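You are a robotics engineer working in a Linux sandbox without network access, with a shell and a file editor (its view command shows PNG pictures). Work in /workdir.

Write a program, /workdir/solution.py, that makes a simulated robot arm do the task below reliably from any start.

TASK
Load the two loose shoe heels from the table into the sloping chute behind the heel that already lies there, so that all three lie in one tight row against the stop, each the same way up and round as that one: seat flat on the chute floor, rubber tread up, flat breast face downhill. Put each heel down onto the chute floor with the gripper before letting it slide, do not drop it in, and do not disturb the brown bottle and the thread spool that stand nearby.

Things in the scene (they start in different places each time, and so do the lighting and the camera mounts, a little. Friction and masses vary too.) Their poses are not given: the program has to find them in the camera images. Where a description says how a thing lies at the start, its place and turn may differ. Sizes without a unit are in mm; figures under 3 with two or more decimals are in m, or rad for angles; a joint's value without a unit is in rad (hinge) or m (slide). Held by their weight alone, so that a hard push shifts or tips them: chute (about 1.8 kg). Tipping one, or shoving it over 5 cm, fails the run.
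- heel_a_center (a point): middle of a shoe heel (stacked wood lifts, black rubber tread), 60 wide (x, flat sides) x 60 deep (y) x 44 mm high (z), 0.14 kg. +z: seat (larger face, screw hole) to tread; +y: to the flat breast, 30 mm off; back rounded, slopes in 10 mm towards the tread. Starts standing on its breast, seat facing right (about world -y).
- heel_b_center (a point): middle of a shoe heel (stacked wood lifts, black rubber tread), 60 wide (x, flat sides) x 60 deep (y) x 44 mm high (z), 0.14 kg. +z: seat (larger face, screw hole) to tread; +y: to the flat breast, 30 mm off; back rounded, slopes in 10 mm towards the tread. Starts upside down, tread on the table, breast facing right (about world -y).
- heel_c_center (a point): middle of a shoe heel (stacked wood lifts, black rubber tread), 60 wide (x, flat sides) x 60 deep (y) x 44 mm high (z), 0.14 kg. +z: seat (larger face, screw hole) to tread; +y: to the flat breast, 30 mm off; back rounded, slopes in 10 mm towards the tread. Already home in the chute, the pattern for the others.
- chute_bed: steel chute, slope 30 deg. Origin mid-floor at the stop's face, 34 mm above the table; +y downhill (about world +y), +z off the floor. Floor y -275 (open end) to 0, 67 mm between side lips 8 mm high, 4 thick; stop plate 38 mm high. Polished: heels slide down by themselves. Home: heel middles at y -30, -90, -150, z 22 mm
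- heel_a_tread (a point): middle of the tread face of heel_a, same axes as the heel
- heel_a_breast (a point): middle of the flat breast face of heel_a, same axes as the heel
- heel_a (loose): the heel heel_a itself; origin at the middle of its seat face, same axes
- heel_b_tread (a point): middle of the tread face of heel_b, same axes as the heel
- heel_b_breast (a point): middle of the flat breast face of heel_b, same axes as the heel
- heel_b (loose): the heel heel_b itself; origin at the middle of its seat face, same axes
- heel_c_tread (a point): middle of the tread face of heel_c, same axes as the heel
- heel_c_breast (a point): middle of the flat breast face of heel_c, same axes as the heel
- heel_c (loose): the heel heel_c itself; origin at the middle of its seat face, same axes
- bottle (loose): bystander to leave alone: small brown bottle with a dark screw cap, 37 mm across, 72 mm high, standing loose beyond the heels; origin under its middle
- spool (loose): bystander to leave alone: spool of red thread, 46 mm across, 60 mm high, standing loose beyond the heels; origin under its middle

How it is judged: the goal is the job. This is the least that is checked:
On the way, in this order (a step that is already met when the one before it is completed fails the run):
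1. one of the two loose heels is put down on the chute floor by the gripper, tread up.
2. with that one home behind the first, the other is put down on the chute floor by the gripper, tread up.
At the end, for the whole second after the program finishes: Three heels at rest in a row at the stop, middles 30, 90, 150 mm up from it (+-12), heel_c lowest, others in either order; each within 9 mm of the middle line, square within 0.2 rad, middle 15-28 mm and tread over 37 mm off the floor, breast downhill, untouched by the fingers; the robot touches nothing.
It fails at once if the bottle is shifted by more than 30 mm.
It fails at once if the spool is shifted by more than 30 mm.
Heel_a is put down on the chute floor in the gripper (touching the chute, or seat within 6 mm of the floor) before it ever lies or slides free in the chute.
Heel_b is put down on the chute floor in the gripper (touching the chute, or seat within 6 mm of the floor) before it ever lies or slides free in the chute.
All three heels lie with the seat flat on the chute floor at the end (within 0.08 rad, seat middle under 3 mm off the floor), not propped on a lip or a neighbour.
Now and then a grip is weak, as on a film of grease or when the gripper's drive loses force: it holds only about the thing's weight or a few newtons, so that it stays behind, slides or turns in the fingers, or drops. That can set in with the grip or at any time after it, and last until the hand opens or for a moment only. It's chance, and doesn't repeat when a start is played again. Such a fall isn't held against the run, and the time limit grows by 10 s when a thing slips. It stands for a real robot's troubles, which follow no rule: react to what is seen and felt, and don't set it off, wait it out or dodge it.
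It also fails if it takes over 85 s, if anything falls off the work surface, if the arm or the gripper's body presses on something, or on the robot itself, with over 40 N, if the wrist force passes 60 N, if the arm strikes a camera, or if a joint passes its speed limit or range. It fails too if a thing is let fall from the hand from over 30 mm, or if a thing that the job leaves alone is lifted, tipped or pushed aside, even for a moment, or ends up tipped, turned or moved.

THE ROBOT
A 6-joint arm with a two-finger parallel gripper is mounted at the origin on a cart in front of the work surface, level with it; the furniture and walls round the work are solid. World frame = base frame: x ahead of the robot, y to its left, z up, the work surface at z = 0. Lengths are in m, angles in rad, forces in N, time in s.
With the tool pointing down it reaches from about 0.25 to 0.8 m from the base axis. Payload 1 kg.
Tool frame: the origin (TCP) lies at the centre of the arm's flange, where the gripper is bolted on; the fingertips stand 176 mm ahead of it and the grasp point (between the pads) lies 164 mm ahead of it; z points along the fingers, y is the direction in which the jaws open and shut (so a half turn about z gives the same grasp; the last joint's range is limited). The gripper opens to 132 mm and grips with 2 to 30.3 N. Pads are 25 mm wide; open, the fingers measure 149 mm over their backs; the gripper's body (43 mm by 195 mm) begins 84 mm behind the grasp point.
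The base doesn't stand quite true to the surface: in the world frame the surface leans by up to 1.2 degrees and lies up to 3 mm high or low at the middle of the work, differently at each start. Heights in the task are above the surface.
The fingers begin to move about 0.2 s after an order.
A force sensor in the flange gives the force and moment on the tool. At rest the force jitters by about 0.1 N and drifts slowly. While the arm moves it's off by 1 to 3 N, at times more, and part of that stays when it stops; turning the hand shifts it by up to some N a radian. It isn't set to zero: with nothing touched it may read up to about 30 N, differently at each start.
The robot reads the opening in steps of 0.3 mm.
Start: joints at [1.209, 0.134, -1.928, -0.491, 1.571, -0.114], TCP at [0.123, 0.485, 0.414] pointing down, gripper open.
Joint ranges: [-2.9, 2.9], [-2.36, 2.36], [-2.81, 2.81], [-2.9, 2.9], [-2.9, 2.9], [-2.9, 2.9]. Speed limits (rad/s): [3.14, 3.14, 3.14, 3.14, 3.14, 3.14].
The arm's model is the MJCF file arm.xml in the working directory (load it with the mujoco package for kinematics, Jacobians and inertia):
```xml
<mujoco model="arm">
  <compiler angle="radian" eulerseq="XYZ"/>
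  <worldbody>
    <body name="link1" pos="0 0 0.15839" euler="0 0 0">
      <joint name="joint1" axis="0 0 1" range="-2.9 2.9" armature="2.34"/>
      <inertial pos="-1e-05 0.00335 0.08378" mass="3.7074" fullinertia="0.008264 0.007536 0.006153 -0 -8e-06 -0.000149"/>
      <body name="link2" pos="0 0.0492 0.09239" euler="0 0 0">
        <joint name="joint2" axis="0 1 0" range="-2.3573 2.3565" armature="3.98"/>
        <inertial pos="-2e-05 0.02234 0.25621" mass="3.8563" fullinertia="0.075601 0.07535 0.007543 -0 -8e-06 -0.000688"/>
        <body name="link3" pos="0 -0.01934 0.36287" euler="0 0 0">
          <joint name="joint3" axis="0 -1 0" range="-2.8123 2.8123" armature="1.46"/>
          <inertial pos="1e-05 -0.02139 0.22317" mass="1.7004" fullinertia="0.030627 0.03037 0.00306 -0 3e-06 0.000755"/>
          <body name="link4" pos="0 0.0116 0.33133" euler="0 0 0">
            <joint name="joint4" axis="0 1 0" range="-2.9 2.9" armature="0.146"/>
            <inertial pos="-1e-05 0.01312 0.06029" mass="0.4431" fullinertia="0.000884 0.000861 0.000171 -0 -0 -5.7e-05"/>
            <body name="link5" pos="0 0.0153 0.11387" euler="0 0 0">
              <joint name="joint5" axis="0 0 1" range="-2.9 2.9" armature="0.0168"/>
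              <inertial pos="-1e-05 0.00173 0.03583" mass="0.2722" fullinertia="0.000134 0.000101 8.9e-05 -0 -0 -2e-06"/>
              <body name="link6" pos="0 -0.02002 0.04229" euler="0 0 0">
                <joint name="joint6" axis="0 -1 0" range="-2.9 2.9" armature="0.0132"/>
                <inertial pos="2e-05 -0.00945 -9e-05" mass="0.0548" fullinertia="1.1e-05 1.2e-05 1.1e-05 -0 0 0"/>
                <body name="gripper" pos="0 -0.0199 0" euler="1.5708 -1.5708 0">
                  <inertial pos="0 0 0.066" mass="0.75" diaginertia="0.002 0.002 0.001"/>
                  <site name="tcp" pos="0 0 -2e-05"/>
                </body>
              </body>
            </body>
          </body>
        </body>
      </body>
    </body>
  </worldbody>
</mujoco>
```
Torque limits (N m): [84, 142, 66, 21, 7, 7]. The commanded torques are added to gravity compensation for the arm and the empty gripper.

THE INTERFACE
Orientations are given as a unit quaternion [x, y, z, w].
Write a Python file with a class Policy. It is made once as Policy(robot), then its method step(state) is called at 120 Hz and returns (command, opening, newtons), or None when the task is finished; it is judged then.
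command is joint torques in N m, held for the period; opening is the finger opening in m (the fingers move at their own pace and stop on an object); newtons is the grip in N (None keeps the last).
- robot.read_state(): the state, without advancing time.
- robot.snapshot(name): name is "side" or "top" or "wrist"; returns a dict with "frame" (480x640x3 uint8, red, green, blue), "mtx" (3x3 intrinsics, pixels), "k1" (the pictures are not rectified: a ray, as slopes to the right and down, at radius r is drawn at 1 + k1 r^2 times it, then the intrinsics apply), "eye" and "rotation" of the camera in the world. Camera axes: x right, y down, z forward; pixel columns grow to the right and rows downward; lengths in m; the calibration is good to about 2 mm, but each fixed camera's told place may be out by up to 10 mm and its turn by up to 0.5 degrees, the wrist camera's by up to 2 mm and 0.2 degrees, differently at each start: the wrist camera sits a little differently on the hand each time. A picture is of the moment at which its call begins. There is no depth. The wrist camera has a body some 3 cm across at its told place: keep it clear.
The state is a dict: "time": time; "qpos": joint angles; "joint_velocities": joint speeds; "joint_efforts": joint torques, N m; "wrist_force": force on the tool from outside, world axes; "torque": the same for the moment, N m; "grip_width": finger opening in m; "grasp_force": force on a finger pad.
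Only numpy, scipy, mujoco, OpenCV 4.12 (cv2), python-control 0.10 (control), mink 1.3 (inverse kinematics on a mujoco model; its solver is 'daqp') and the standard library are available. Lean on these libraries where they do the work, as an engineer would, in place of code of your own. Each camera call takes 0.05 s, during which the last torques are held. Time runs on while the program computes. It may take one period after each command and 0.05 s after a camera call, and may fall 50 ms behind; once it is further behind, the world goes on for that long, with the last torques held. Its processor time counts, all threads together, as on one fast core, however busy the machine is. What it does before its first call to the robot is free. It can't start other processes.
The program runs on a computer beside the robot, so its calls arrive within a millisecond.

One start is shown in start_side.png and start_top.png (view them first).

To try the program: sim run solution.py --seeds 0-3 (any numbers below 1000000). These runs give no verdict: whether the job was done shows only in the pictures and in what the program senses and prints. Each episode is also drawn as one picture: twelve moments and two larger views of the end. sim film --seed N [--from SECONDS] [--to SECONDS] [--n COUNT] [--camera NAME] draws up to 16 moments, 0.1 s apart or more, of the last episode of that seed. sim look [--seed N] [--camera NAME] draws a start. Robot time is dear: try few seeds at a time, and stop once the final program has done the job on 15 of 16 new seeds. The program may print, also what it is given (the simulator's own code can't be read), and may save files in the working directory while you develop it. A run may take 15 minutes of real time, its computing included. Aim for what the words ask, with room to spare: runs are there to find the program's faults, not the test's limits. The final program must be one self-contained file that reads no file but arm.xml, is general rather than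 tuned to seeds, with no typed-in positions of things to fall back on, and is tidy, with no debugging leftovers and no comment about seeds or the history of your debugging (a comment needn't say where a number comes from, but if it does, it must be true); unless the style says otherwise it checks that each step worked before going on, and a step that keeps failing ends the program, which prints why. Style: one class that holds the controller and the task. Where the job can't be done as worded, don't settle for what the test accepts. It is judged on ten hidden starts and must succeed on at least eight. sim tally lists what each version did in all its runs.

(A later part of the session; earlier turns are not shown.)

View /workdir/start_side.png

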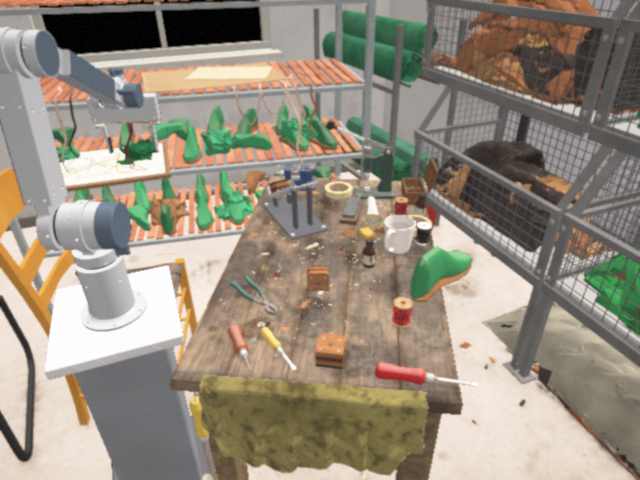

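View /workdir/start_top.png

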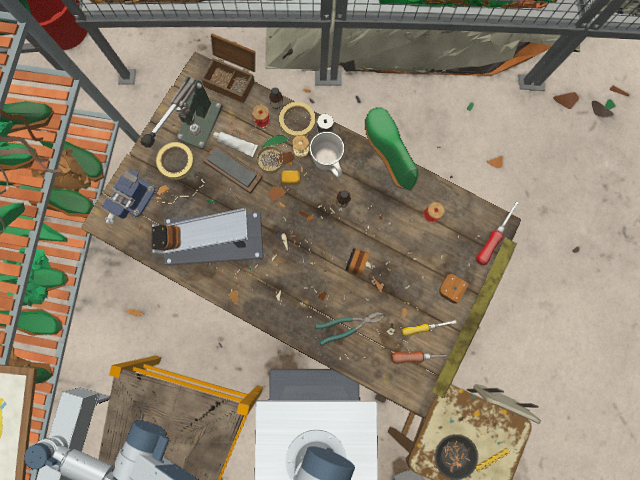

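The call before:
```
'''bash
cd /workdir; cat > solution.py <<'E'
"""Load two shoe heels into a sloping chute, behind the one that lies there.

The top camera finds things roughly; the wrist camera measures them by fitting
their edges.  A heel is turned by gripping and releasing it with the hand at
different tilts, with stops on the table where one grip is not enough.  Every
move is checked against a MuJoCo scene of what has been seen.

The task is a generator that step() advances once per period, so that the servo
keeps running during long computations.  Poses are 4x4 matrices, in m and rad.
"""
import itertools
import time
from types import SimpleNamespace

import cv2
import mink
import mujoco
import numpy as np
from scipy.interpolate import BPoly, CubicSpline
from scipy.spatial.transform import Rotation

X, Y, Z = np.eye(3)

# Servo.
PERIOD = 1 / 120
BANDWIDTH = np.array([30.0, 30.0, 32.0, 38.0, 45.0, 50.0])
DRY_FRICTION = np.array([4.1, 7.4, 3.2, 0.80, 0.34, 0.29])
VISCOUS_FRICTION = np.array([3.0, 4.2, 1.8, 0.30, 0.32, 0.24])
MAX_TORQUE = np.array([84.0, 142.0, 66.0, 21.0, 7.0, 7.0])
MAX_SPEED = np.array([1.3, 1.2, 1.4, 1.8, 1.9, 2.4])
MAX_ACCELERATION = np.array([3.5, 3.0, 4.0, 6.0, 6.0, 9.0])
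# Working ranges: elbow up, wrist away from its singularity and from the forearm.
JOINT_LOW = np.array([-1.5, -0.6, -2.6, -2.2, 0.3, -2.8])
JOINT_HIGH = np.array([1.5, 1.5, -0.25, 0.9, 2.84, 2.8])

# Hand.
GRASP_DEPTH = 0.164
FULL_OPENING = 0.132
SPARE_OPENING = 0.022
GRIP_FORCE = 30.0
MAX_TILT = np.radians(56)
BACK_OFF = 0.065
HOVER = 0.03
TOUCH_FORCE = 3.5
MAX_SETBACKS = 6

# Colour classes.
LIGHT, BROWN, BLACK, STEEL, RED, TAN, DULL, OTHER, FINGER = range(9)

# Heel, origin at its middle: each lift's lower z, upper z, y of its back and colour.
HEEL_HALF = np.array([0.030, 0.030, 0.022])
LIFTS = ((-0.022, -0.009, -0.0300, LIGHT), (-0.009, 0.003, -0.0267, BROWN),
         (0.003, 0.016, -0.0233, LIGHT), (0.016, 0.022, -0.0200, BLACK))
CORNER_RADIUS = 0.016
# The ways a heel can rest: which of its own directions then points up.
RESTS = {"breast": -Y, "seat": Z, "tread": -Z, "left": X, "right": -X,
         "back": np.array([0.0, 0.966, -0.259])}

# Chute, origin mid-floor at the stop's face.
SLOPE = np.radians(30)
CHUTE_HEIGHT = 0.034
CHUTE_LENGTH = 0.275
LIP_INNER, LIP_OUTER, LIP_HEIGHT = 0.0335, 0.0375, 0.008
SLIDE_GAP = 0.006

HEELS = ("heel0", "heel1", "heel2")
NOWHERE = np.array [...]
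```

```text
[[ 0.5675  0.3175  0.044 ]
 [ 0.4975 -0.1675  0.044 ]
 [ 0.4525 -0.27    0.044 ]
 [ 0.2425  0.7275  0.044 ]
 [ 0.2525  0.78    0.044 ]
 [ 0.245   0.445   0.044 ]
 [ 0.415   0.6975  0.044 ]
 [ 0.2     0.3575  0.044 ]] 0.025936603546142578
[[ 0.9848  0.1504  0.0868  0.5675]
 [-0.1736  0.8529  0.4924  0.3305]
 [ 0.     -0.5     0.866   0.034 ]
 [ 0.      0.      0.      1.    ]] 0.1794588565826416
  fit heel0 [0.5564 0.313  0.0748] [-0.5214  0.0459 -0.1861] 0.86 0.018
  fit chute [0.559  0.3275 0.0403] [-0.4998  0.0499 -0.1858] 0.98 0.016
True
  fit heel0 [0.5562 0.3137 0.0769] [-0.5179  0.0386 -0.1882] 0.9 0.013
  fit chute [0.5585 0.3284 0.0427] [-0.5112  0.0506 -0.1859] 0.99 0.006
True
  fit heel1 [ 0.4952 -0.1655  0.0246] [ 3.1279 -0.1052 -0.0077] 0.88 0.013
  fit heel1 [ 0.4955 -0.1672  0.0219] [-2.1296  2.3068 -0.0001] 0.37 0.012
  fit heel1 [ 0.495  -0.1717  0.0168] [-2.2384 -2.1926 -0.0067] 0.2 0.012
  fit heel1 [ 0.495  -0.1717  0.0222] [0.1028 3.1382 0.0005] 0.26 0.011
  fit heel1 [ 0.4908 -0.1699  0.0213] [ 2.8474 -1.3261  0.006 ] 0.1 0.012
  fit heel1 [ 0.4949 -0.1648  0.0179] [ 1.2734 -2.8704  0.0082] 0.18 0.013
  fit heel1 [ 0.495  -0.1714  0.0227] [ 2.2941  2.145  -0.0028] 0.32 0.012
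0.17733192443847656
  fit heel2 [ 0.4517 -0.2711  0.0313] [-1.5313  0.4155 -0.4044] 0.89 0.013
  fit heel2 [ 0.4519 -0.2708  0.0317] [-0.81    1.4176  0.8258] 0.53 0.014
  fit heel2 [ 0.4479 -0.2674  0.0299] [-1.4019 -1.0637 -1.4044] 0.4 0.012
  fit heel2 [ 0.4507 -0.2755  0.0311] [0.5988 2.1971 1.6816] 0.42 0.013
  fit heel2 [ 0.4514 -0.2713  0.0307] [-1.5694 -0.9204 -1.5776] 0.48 0.014
  fit heel2 [ 0.452  -0.2707  0.0318] [-0.8118  1.4166  0.8269] 0.52 0.015
  fit heel2 [ 0.4518 -0.271   0.0314] [-1.5305  0.4145 -0.4033] 0.91 0.014
0.18952512741088867
  fit heel1 [ 0.4955 -0.1665  0.0232] [-2.1442  2.2946 -0.0015] 0.72 0.013
  fit heel1 [ 0.4953 -0.1663  0.0234] [-3.1364  0.1057 -0.0002] 0.84 0.011
  fit heel1 [ 0.4953 -0.1666  0.0231] [-0.1073 -3.1394  0.0026] 0.62 0.009
  fit heel1 [ 0.4952 -0.1664  0.0233] [-2.2938 -2.1444  0.0021] 0.75 0.011
  fit heel1 [ 0.4952 -0.1664  0.0234] [-2.2952 -2.1431  0.0018] 0.69 0.009
  fit heel1 [ 0.495  -0.1667  0.0238] [-0.1548 -3.1369  0.0001] 0.39 0.01
  fit heel1 [ 0.4928 -0.1594  0.0188] [-3.0618  0.7033  0.0004] 0.26 0.011
0.14293289184570312
  fit heel2 [ 0.4518 -0.2716  0.0309] [-1.5285  0.4138 -0.4048] 0.93 0.014
  fit heel2 [ 0.4548 -0.2682  0.0373] [-0.8398  1.4885  0.8126] 0.5 0.013
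  fit heel2 [ 0.4516 -0.2669  0.0359] [-1.6375 -0.9789 -1.5615] 0.34 0.012
  fit heel2 [ 0.4494 -0.2767  0.03  ] [0.6044 2.1967 1.6925] 0.4 0.01
  fit heel2 [ 0.4492 -0.2691  0.0299] [-1.416  -1.0605 -1.4025] 0.18 0.013
  fit heel2 [ 0.4476 -0.2789  0.0212] [-0.8055 -3.0317  0.0028] 0.3 0.011
  fit heel2 [ 0.4519 -0.2732  0.0281] [-1.5352  0.3656 -0.3628] 0.56 0.011
0.18074679374694824
[0.8013 0.0838 0.    ] [ 0.5863 -0.3312  0.    ] 0.0798344612121582
```

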